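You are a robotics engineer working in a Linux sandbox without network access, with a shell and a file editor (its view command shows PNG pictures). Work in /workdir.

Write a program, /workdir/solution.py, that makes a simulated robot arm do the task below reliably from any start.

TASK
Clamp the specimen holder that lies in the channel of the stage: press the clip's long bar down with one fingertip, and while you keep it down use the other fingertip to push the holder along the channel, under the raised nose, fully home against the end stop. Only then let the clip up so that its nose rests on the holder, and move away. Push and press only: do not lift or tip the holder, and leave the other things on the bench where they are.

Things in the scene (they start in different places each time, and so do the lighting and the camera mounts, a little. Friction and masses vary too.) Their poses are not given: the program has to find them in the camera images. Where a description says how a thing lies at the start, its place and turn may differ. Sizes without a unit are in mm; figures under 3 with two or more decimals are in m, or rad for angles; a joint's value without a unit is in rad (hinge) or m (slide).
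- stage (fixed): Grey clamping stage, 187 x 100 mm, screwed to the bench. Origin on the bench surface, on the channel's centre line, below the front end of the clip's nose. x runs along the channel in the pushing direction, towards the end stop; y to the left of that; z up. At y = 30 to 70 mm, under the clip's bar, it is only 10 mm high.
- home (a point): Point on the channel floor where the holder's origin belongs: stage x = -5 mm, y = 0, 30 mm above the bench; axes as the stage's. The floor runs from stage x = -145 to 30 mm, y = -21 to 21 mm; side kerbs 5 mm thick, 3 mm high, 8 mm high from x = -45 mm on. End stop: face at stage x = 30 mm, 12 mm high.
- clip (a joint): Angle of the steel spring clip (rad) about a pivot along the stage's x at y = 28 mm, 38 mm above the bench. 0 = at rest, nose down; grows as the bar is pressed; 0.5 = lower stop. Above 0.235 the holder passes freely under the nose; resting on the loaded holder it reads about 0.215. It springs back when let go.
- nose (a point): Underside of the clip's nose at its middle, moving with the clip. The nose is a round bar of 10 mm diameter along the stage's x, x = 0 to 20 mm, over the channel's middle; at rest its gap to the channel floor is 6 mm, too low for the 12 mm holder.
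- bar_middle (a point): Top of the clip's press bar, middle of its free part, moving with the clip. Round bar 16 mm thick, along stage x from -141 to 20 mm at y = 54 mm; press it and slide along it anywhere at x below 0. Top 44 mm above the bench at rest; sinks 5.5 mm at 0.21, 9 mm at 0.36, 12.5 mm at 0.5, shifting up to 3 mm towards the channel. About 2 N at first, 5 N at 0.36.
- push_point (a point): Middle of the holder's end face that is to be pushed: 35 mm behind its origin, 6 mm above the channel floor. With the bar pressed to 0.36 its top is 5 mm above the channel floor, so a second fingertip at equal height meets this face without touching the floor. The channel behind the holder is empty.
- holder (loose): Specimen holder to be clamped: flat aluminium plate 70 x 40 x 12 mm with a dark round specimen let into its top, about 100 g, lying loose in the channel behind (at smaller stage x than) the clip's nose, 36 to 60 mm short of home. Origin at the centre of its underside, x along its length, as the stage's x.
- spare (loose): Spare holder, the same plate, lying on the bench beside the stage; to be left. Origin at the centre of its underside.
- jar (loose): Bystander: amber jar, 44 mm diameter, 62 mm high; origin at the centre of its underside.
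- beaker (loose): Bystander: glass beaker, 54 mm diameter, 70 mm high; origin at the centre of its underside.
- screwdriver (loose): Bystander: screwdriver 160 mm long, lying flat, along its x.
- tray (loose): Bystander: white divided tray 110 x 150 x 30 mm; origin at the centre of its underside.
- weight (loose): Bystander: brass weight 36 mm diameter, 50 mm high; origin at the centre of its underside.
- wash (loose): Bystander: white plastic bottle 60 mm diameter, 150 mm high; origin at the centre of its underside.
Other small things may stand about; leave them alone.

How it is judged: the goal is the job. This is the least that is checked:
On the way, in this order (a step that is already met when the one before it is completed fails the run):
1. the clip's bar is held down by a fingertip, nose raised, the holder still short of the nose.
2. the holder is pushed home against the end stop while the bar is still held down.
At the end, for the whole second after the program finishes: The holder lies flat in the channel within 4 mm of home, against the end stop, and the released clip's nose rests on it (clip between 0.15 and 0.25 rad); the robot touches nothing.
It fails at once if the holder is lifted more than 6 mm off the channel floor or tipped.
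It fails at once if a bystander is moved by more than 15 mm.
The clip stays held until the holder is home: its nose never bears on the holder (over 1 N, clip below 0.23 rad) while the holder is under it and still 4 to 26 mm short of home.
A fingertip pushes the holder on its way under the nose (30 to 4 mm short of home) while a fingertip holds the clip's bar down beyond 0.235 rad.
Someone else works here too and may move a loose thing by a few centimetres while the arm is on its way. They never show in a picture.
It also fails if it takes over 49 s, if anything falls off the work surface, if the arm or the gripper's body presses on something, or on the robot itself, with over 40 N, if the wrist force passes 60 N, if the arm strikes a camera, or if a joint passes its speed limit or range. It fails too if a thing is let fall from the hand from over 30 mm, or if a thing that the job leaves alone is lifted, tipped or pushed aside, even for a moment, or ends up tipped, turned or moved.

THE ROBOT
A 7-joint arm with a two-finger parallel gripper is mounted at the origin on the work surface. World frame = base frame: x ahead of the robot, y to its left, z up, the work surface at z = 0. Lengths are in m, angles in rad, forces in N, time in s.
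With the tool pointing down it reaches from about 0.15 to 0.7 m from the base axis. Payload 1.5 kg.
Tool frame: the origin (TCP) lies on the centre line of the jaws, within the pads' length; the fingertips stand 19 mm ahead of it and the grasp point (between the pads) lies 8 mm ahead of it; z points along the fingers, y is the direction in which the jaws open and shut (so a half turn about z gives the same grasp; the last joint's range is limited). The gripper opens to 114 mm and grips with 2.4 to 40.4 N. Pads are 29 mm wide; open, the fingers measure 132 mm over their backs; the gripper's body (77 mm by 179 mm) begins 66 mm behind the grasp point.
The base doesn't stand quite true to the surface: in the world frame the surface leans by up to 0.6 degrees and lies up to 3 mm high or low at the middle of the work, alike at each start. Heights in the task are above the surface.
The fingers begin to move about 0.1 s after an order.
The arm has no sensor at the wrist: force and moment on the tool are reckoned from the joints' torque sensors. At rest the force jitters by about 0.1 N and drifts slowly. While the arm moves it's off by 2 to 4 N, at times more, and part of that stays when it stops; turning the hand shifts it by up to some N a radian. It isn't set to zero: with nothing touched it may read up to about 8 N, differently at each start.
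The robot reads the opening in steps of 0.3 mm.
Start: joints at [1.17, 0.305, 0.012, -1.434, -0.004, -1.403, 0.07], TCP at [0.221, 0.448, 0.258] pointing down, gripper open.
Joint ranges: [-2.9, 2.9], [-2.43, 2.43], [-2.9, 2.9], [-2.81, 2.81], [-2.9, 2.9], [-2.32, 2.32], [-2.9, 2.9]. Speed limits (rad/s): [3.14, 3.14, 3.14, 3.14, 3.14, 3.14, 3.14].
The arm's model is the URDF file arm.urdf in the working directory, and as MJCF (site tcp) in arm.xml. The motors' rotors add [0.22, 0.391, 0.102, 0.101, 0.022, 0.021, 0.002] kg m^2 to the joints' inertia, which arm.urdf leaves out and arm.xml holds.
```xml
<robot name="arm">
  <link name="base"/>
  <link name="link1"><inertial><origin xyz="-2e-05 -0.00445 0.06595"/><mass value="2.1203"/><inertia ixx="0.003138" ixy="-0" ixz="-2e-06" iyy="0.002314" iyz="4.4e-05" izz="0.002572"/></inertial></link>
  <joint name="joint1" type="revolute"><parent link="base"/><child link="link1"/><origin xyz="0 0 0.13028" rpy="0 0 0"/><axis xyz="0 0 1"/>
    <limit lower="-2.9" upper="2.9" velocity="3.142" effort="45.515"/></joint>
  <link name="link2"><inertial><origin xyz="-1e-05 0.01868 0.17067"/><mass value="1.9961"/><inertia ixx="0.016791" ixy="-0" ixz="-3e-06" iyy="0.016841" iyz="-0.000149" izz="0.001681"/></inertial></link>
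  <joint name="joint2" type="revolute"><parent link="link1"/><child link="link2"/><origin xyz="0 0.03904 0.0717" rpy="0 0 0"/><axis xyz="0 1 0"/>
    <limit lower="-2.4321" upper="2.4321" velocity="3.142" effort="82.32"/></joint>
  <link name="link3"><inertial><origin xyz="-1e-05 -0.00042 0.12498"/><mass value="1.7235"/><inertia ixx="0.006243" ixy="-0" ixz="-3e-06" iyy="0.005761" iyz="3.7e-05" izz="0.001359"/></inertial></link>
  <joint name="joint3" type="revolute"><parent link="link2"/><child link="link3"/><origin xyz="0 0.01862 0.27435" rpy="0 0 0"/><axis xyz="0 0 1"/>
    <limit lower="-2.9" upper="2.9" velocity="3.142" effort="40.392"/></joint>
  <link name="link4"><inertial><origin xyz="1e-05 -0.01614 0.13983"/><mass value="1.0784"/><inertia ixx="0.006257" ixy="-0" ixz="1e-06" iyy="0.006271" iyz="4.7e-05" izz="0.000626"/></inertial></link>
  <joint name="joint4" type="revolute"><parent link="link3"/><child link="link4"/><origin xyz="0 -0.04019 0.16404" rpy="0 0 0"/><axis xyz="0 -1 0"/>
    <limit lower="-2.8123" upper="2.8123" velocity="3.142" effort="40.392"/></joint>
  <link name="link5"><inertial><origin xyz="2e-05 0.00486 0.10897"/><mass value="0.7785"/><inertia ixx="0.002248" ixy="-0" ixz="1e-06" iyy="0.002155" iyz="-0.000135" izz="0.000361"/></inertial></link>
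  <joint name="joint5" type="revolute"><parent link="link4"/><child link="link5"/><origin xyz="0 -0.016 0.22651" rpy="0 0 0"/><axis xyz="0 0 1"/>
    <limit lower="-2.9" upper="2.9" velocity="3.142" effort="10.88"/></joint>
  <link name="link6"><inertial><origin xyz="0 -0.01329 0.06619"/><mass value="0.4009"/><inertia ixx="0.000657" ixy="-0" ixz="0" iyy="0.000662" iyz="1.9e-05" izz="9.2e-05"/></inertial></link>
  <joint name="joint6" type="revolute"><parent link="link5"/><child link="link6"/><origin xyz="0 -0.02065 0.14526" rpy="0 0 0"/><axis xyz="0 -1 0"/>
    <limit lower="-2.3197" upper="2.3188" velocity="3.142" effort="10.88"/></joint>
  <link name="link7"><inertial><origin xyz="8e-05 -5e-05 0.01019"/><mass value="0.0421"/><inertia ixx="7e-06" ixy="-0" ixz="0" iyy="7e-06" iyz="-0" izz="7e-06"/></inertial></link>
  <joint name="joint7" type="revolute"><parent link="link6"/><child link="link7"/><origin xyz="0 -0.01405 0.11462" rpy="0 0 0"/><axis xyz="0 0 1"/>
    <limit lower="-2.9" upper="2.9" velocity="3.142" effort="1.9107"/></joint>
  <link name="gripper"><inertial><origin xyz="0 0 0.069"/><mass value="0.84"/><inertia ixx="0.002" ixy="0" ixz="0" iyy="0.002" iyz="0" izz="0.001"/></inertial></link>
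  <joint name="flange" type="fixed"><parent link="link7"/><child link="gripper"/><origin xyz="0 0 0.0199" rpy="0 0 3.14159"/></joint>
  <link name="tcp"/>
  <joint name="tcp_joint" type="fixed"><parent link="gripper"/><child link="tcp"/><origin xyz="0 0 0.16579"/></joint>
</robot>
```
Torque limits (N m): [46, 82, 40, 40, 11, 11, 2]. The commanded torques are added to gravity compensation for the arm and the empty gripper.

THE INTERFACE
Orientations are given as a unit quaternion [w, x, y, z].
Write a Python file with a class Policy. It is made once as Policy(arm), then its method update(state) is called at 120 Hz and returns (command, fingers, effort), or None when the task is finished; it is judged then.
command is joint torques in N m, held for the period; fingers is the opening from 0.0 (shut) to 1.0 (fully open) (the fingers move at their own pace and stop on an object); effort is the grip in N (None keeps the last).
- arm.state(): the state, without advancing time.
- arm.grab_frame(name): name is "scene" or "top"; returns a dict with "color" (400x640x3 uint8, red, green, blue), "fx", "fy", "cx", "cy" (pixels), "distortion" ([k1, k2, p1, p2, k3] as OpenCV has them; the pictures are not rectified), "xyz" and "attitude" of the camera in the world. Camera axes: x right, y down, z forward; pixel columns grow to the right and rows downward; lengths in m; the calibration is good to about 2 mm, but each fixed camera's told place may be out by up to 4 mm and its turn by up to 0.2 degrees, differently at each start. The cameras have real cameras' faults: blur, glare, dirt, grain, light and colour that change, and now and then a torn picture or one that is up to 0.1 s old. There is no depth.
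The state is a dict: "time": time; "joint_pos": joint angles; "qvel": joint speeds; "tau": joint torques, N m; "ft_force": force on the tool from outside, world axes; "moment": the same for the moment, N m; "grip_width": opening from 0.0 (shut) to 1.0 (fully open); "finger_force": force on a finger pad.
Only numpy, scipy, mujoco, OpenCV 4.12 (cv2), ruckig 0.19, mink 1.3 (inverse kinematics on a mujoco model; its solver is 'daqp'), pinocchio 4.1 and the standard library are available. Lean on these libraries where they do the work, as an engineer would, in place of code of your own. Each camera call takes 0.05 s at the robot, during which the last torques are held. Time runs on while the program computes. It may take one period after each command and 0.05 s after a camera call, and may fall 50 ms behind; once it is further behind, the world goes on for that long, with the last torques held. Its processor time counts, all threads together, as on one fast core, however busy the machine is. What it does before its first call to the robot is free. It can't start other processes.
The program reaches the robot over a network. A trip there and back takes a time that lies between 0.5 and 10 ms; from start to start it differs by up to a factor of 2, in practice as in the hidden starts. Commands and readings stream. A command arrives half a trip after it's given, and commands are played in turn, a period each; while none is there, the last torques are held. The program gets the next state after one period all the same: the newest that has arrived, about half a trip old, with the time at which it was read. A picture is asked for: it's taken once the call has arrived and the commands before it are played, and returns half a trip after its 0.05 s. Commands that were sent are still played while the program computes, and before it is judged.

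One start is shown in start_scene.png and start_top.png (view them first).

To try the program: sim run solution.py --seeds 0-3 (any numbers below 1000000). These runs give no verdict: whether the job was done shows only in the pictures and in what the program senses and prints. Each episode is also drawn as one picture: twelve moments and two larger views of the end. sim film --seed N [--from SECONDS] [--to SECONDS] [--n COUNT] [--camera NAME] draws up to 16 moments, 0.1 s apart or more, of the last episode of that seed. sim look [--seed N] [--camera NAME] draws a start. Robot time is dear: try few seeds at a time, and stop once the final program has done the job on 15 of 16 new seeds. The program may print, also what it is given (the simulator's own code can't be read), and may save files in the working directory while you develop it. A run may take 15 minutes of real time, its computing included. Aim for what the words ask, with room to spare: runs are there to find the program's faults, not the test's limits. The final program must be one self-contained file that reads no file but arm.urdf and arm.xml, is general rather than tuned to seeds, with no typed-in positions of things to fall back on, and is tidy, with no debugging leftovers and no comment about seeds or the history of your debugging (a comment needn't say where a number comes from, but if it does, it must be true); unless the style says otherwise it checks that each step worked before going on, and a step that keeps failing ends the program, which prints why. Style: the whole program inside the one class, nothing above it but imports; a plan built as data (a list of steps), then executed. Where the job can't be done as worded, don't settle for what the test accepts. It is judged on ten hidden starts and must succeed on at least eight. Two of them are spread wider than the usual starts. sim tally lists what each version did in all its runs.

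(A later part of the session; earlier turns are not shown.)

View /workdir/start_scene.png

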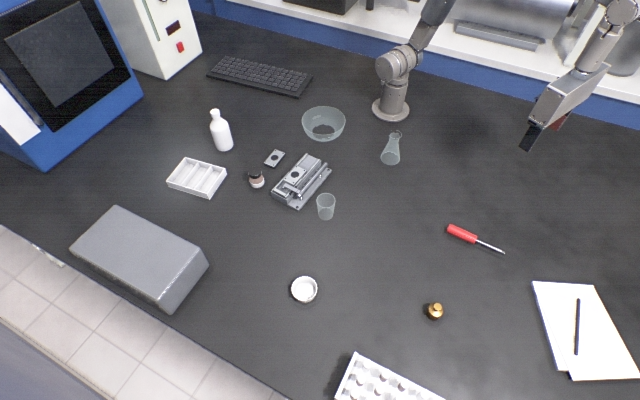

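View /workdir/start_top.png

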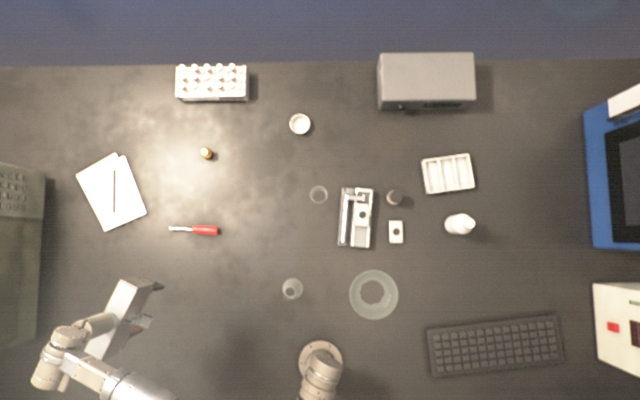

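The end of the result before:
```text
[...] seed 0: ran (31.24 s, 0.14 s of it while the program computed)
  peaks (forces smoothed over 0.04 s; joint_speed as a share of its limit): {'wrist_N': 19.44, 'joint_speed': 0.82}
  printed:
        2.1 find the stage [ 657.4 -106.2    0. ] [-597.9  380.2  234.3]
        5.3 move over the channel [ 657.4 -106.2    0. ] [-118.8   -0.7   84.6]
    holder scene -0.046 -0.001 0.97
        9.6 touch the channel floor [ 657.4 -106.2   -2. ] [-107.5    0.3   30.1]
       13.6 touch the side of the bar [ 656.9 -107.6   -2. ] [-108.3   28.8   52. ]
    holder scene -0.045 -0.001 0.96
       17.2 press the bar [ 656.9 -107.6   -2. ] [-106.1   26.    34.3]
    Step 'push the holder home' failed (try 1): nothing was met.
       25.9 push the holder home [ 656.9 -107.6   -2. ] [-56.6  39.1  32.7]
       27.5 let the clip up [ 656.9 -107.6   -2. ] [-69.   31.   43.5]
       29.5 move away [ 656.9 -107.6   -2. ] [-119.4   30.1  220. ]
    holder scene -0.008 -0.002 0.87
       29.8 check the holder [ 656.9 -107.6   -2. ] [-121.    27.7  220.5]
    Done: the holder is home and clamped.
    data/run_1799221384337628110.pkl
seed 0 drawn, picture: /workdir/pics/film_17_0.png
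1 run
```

```bash
cd /workdir; cat > plot.py <<'E'
import sys,pickle,numpy as np,cv2,glob
def get(fn):
    D=pickle.load(open(fn,'rb')); L=D['log']; A={k:np.array([l[k] for l in L]) for k in L[0]}
    y=A['yaw'][-1]; R=np.array([[np.cos(y),-np.sin(y),0],[np.sin(y),np.cos(y),0],[0,0,1]]); o=A['origin'][-1]
    A['p']=(A['tip']-o)@R*1e3; A['g']=(A['ref'][:,:3]-o)@R*1e3; A['f']=A['ft_force']@R; A['frames']=D['frames']; A['views']=D['views']; return A
C=[(0,0,220),(0,150,0),(220,0,0),(0,150,200),(200,0,200),(160,160,0),(0,0,0)]
def panel(t,Y,name,W=1800,H=230,lim=None):
    im=np.full((H,W,3),255,np.uint8); Y=Y.reshape(len(t),-1); lo,hi=lim or (Y.min(),Y.max()+1e-9)
    fx=lambda x:60+(x-t[0])/(t[-1]-t[0])*(W-70); fy=lambda y:H-15-(y-lo)/(hi-lo)*(H-30)
    for x in range(int(t[0])+1,int(t[-1])+1): cv2.line(im,(int(fx(x)),0),(int(fx(x)),H),(225,)*3); cv2.putText(im,str(x),(int(fx(x)),H-2),0,.4,0)
    for y in np.linspace(lo,hi,7): cv2.line(im,(60,int(fy(y))),(W,int(fy(y))),(225,)*3); cv2.putText(im,'%.3g'%y,(2,int(fy(y))+4),0,.4,0)
    for k in range(Y.shape[1]): cv2.polylines(im,[np.c_[fx(t),fy(Y[:,k])].astype(np.int32)],0,C[k],1,cv2.LINE_AA)
    cv2.putText(im,name,(70,14),0,.5,0); return im
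if __name__=='__main__':
    A=get(sys.argv[1]); m=(A['time']>float(sys.argv[2]))&(A['time']<float(sys.argv[3])); t=A['time'][m]
    cv2.imwrite('z.png',np.vstack([panel(t,A['p'][m],'place',lim=(-130,80)),panel(t,(A['p']-A['g'])[m],'err mm',lim=(-3,3)),panel(t,A['f'][m],'force'),panel(t,(A['joint_pos']-A['qref'])[m]*1e3,'qerr mrad'),panel(t,A['integ'][m],'integ'),panel(t,A['qvel'][m],'qvel',lim=(-.15,.15)),panel(t,np.c_[A['grip_width']*114,A['finger_force']][m],'grip')]))
E
python plot.py data/run_1799221384337628110.pkl 0 40
```

View /workdir/z.png

View /workdir/pics/film_17_0.png

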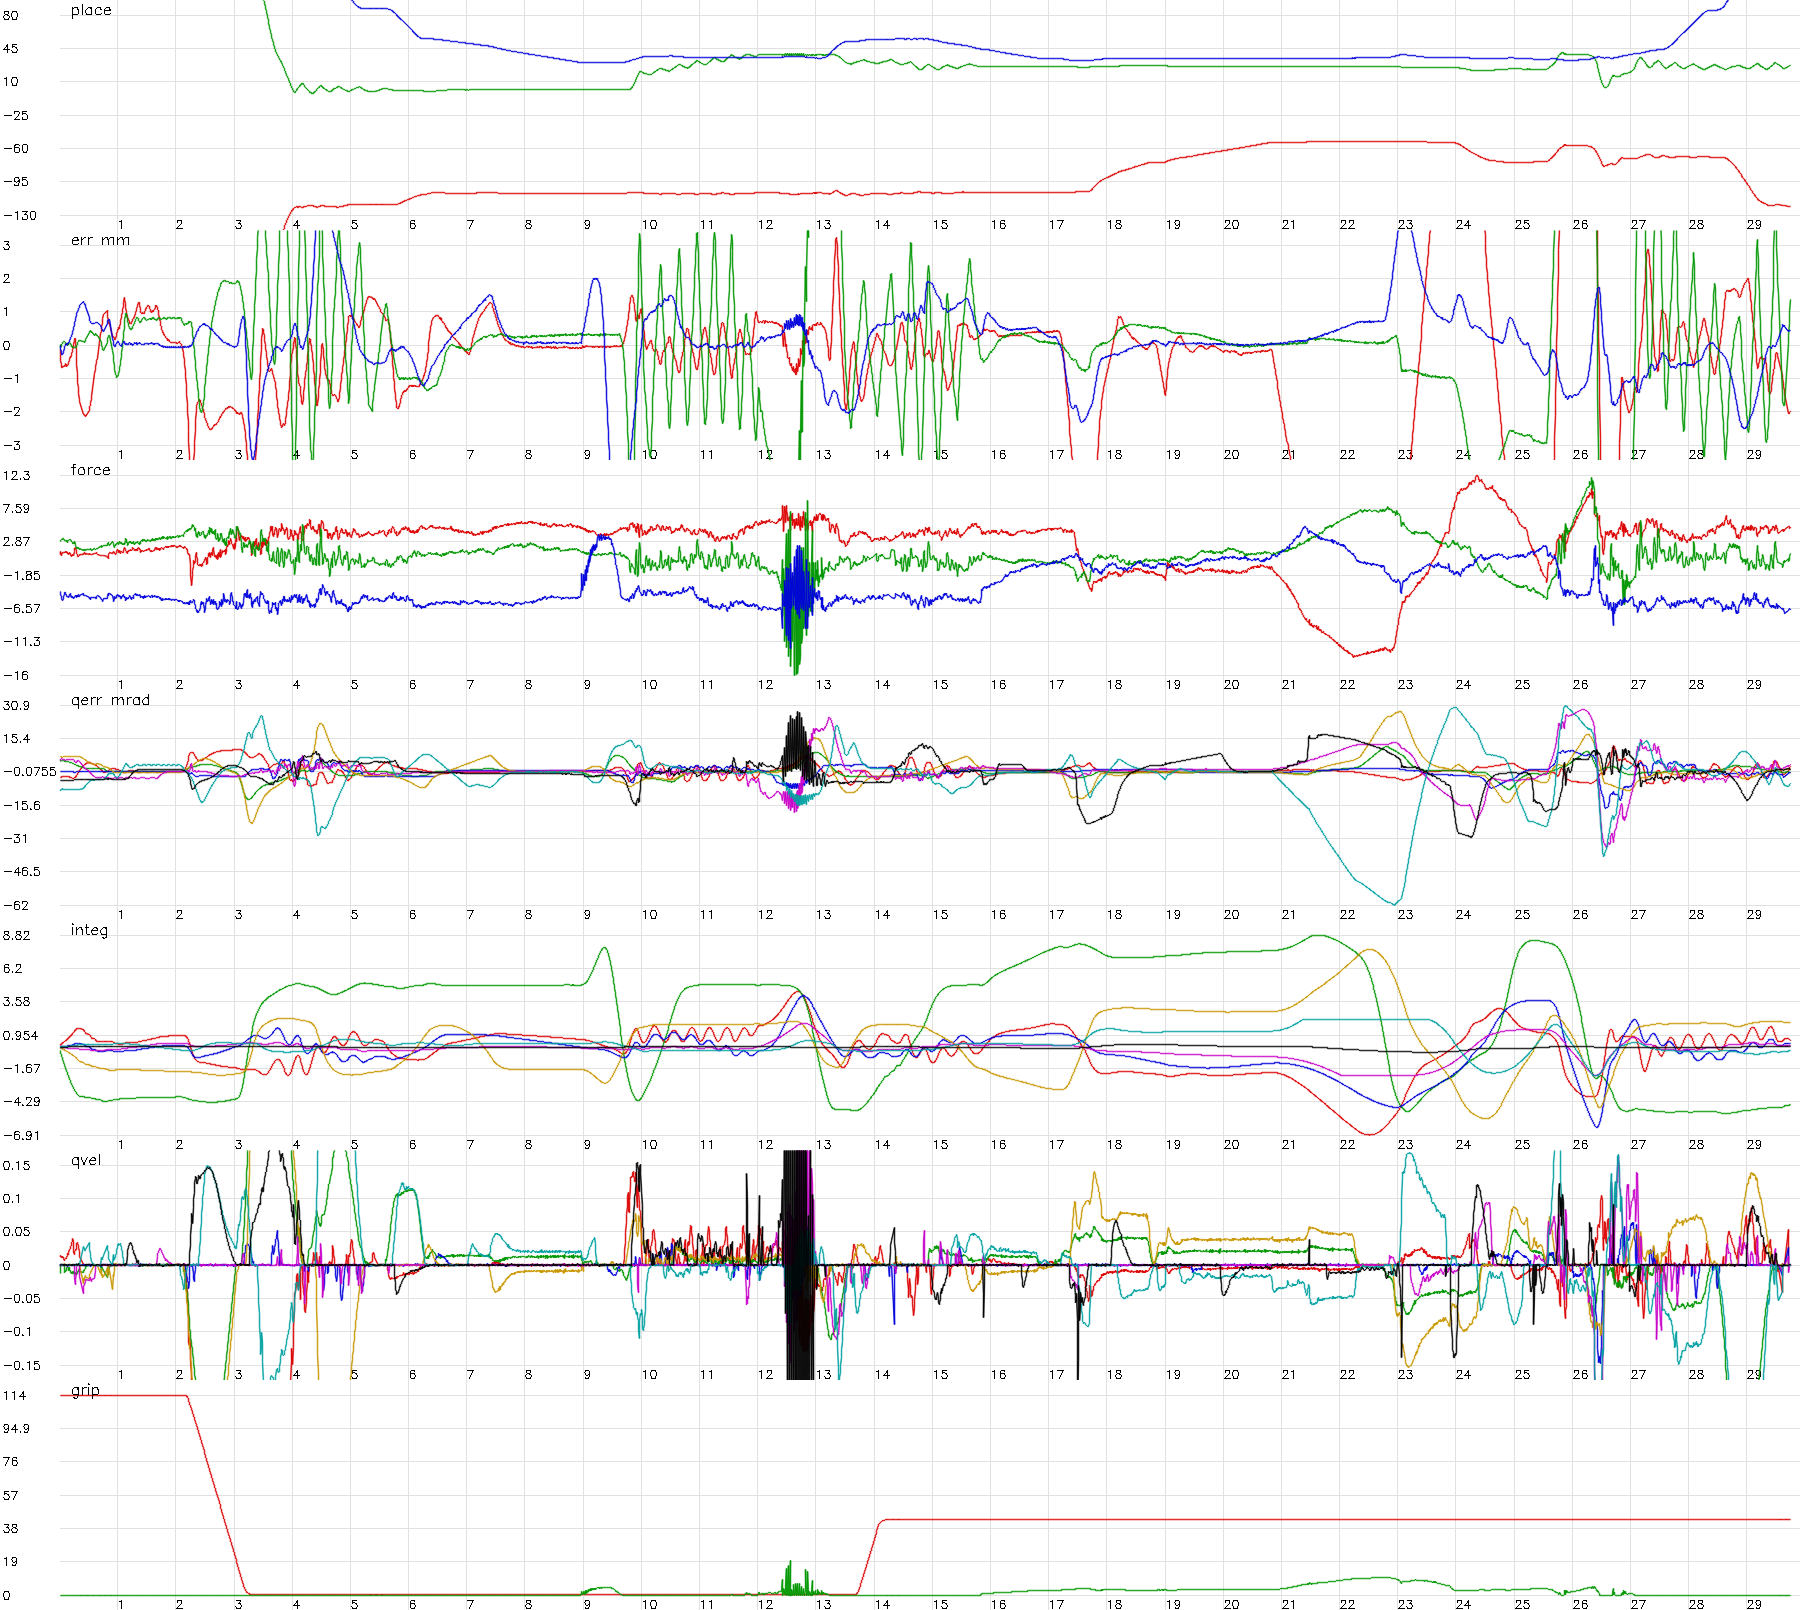

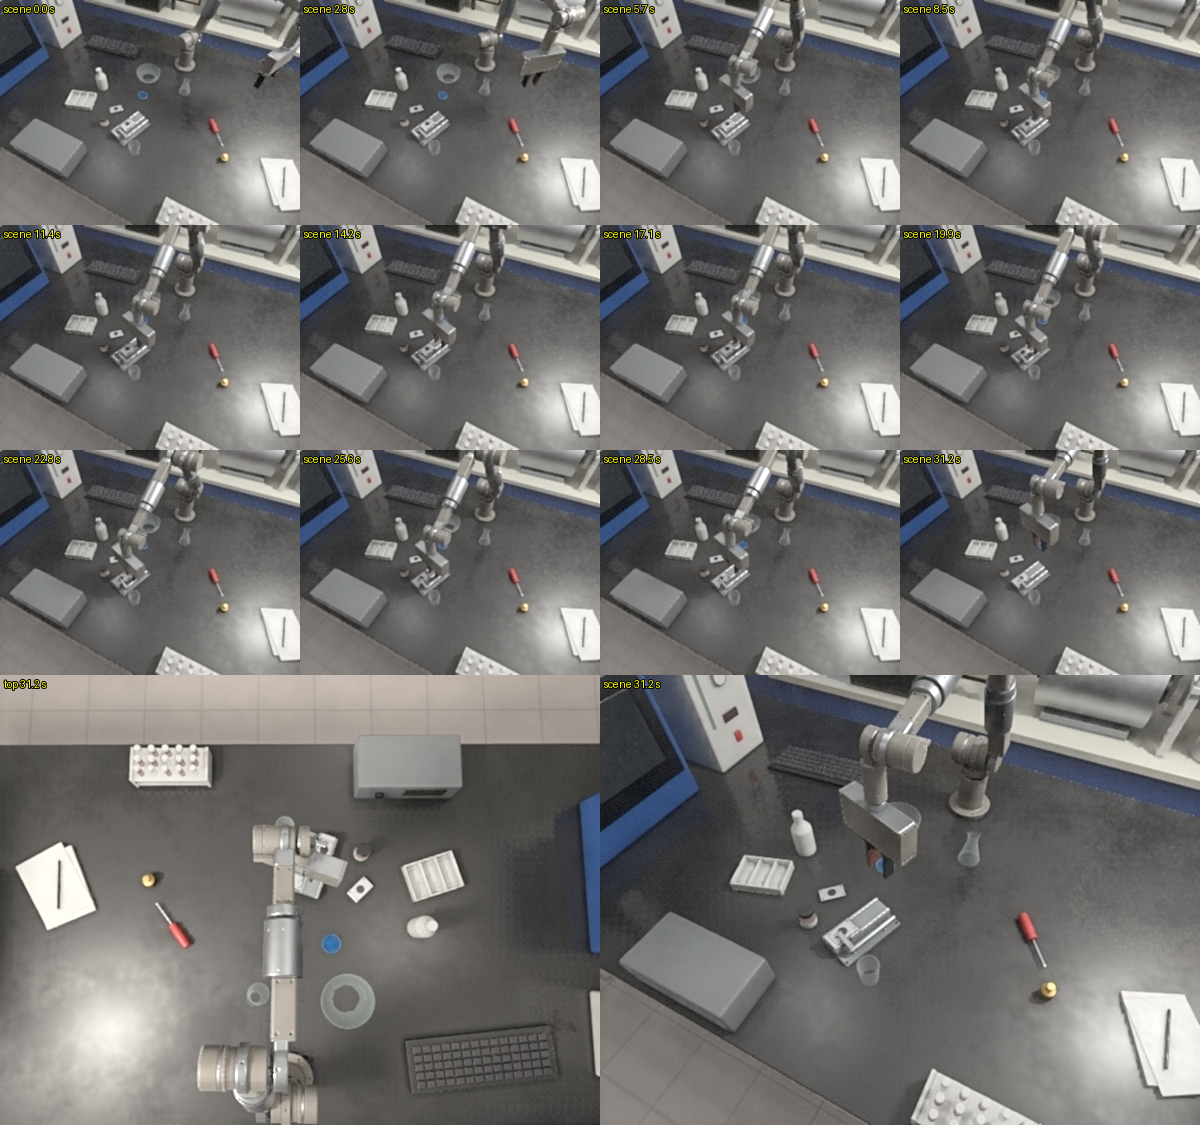

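```bash
cd /workdir; cat > an.py <<'E'
from plot import *
import mujoco
A=get(sys.argv[1]); t=A['time']; print(np.unique(np.diff(t).round(4),return_counts=True))
m=mujoco.MjModel.from_xml_path('arm.xml'); d=mujoco.MjData(m); G=[]
for q in A['joint_pos']:
    d.qpos[:]=q; mujoco.mj_forward(m,d); G.append(d.qfrc_bias.copy())
G=np.array(G); d.qpos[:]=A['joint_pos'][1200]; mujoco.mj_forward(m,d); M=np.zeros((7,7)); mujoco.mj_fullM(m,d,M); np.set_printoptions(suppress=True,linewidth=150); print(M.round(3),d.qpos)
J=np.zeros((3,7)); mujoco.mj_jacSite(m,d,J,None,0); print(J.round(3))
k=(t>float(sys.argv[2]))&(t<float(sys.argv[3])); P=[]
dq=np.gradient(A['joint_pos'],t,axis=0)
for j in map(int,sys.argv[4]):
    P+=[panel(t[k],np.c_[A['qvel'][k,j],dq[k,j]],'J%d qvel, dq'%(j+1),H=190),panel(t[k],np.c_[A['cmd'][k,j],(A['tau']-G)[k,j]],'cmd, tau-G',H=190)]
cv2.imwrite('z.png',np.vstack(P))
E
python an.py data/run_1799221384337628110.pkl 10 13.2 0246
```

View /workdir/z.png

```text
(array([0.0083, 0.0084, 0.0583, 0.0584, 0.0666, 0.0667]), array([2309, 1160,   11,    1,    1,    1]))
[[ 1.139 -0.051  0.542  0.012  0.093  0.008 -0.001]
 [-0.051  1.646  0.077 -0.357  0.02  -0.009  0.   ]
 [ 0.542  0.077  0.515  0.014  0.081  0.016 -0.001]
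 [ 0.012 -0.357  0.014  0.519 -0.02   0.082  0.   ]
 [ 0.093  0.02   0.081 -0.02   0.052 -0.004  0.001]
 [ 0.008 -0.009  0.016  0.082 -0.004  0.061 -0.   ]
 [-0.001  0.    -0.001  0.     0.001 -0.     0.003]] [-0.04289605  0.61342243  0.01472248 -1.54416307 -0.01006739 -0.98066917  0.31383355]
[[ 0.052 -0.148  0.093  0.506 -0.013  0.3    0.   ]
 [ 0.563  0.006  0.543 -0.018  0.25  -0.008  0.   ]
 [ 0.    -0.564 -0.049  0.311 -0.029  0.001 -0.   ]]
```

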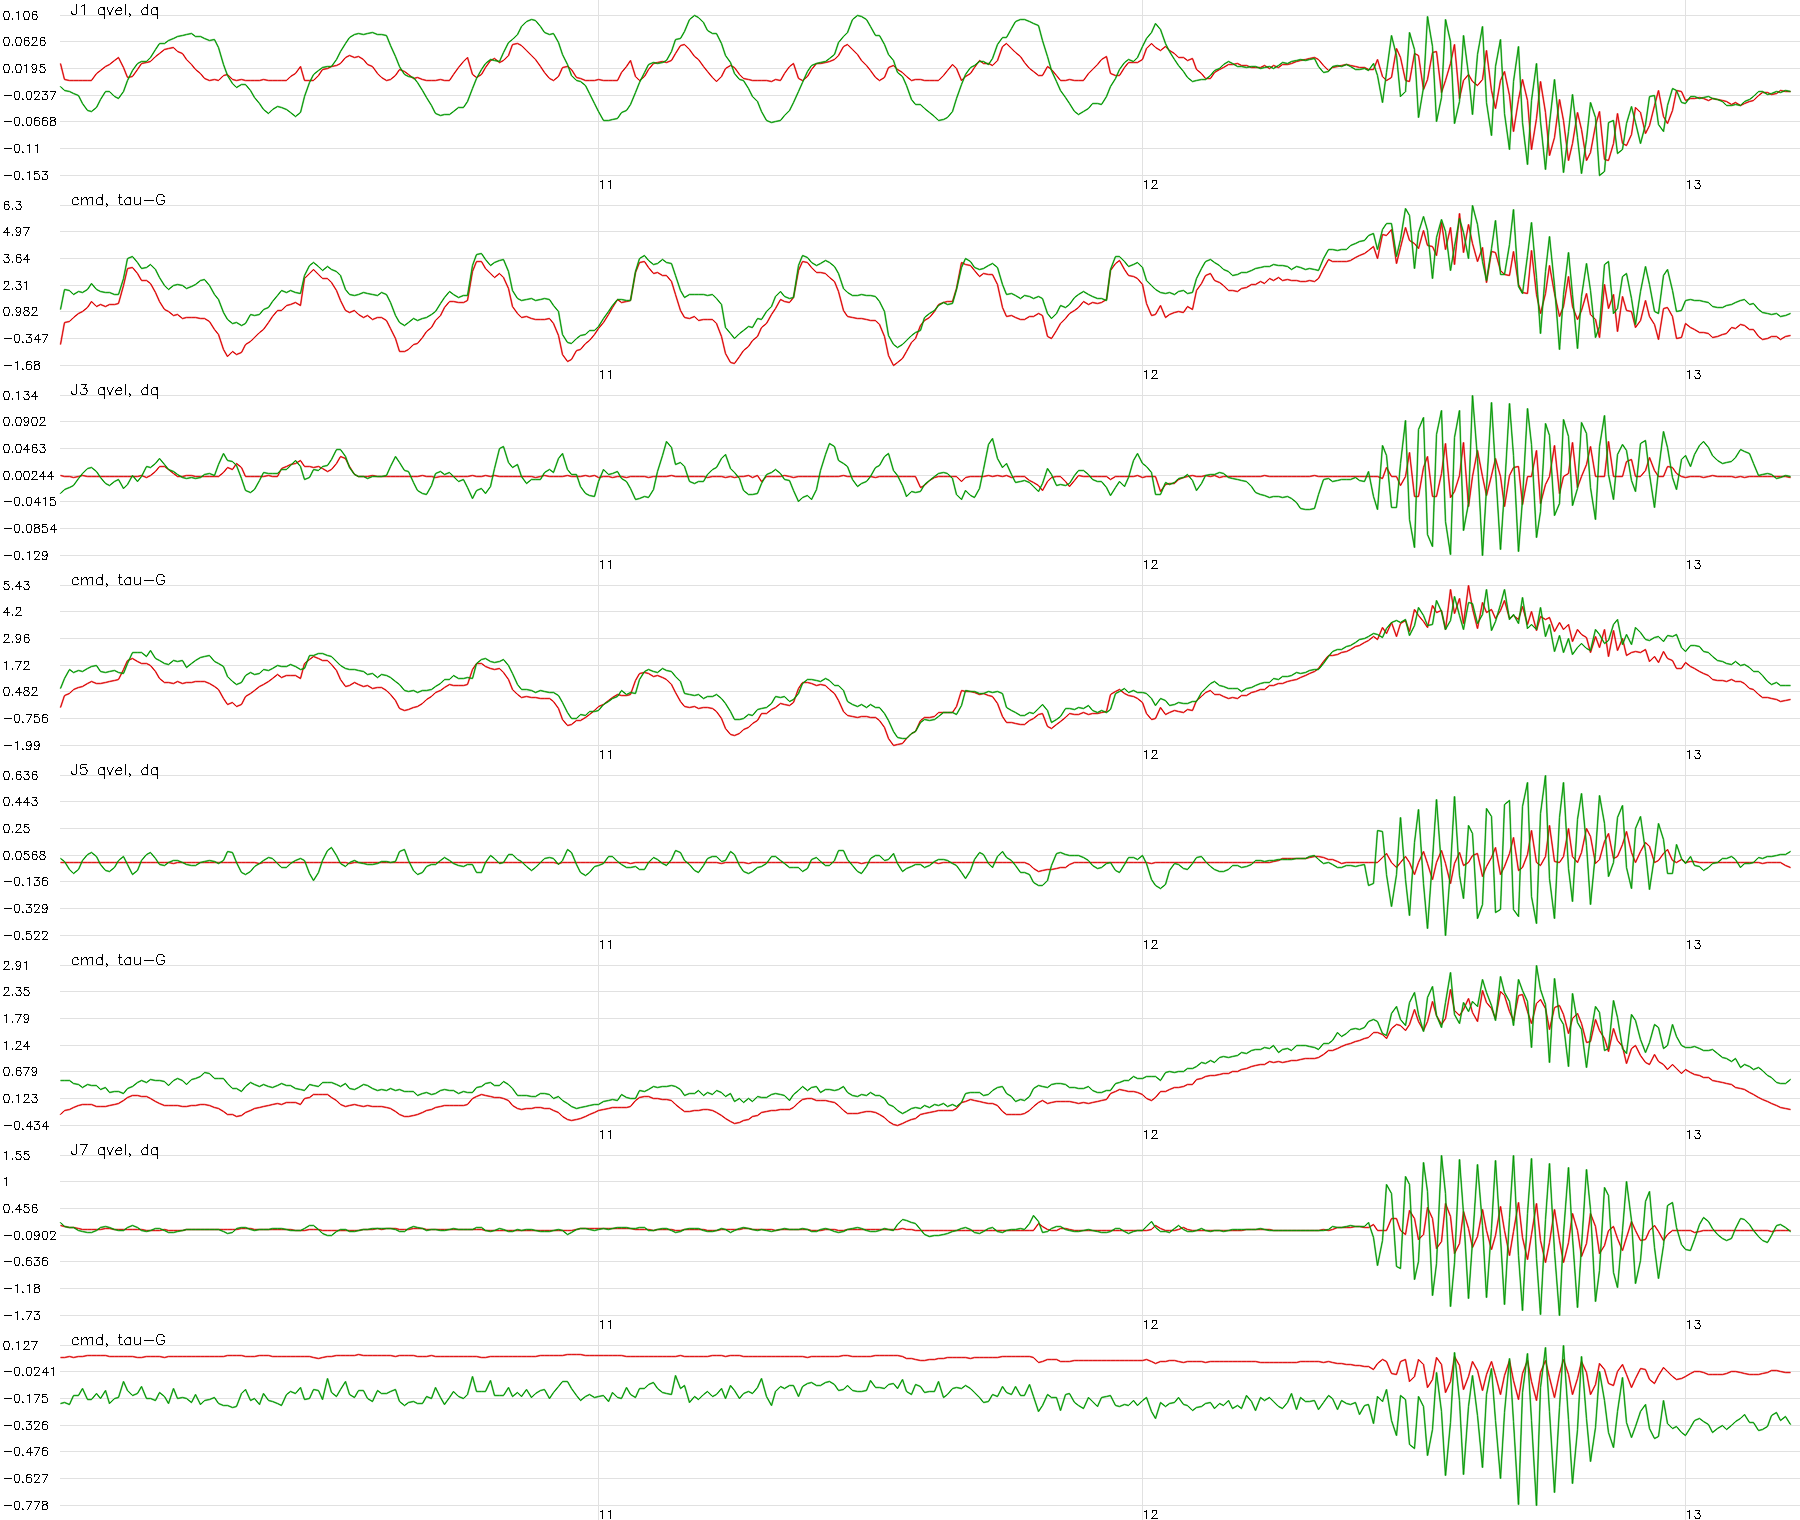

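```bash
cd /workdir; cat > an2.py <<'E'
from plot import *
import mujoco
A=get(sys.argv[1]); t=A['time']
th=np.cumsum(A['qvel']*np.gradient(t)[:,None],0); D=(A['joint_pos']-A['joint_pos'][0]-th-A['qvel']*0.004)*1e3
P=[panel(t,D[:,j],'J%d q-theta mrad'%(j+1),W=1100,H=210) for j in range(7)]
def sc(x,y,n):
    im=np.full((210,400,3),255,np.uint8)
    X=(x-x.min())/np.ptp(x)*380+10; Y=200-(y-y.min())/np.ptp(y)*180
    for a,b in zip(X,Y): im[int(b),int(a)]=0
    cv2.putText(im,'%s x %.2f..%.2f y %.2f..%.2f'%(n,x.min(),x.max(),y.min(),y.max()),(2,12),0,.4,(0,0,200)); return im
k=(t>6)&(t<29); free=((t<8.5)|(t>27.3)|((t>13.2)&(t<15.7)))
cv2.imwrite('z.png',np.vstack([np.hstack([P[j],sc(A['tau'][k,j],D[k,j],'tau/defl'),sc(np.clip(A['qvel'][free,j],-.3,.3),A['cmd'][free,j],'v/cmd')]) for j in range(7)]))
E
python an2.py data/run_1799221384337628110.pkl
```

View /workdir/z.png

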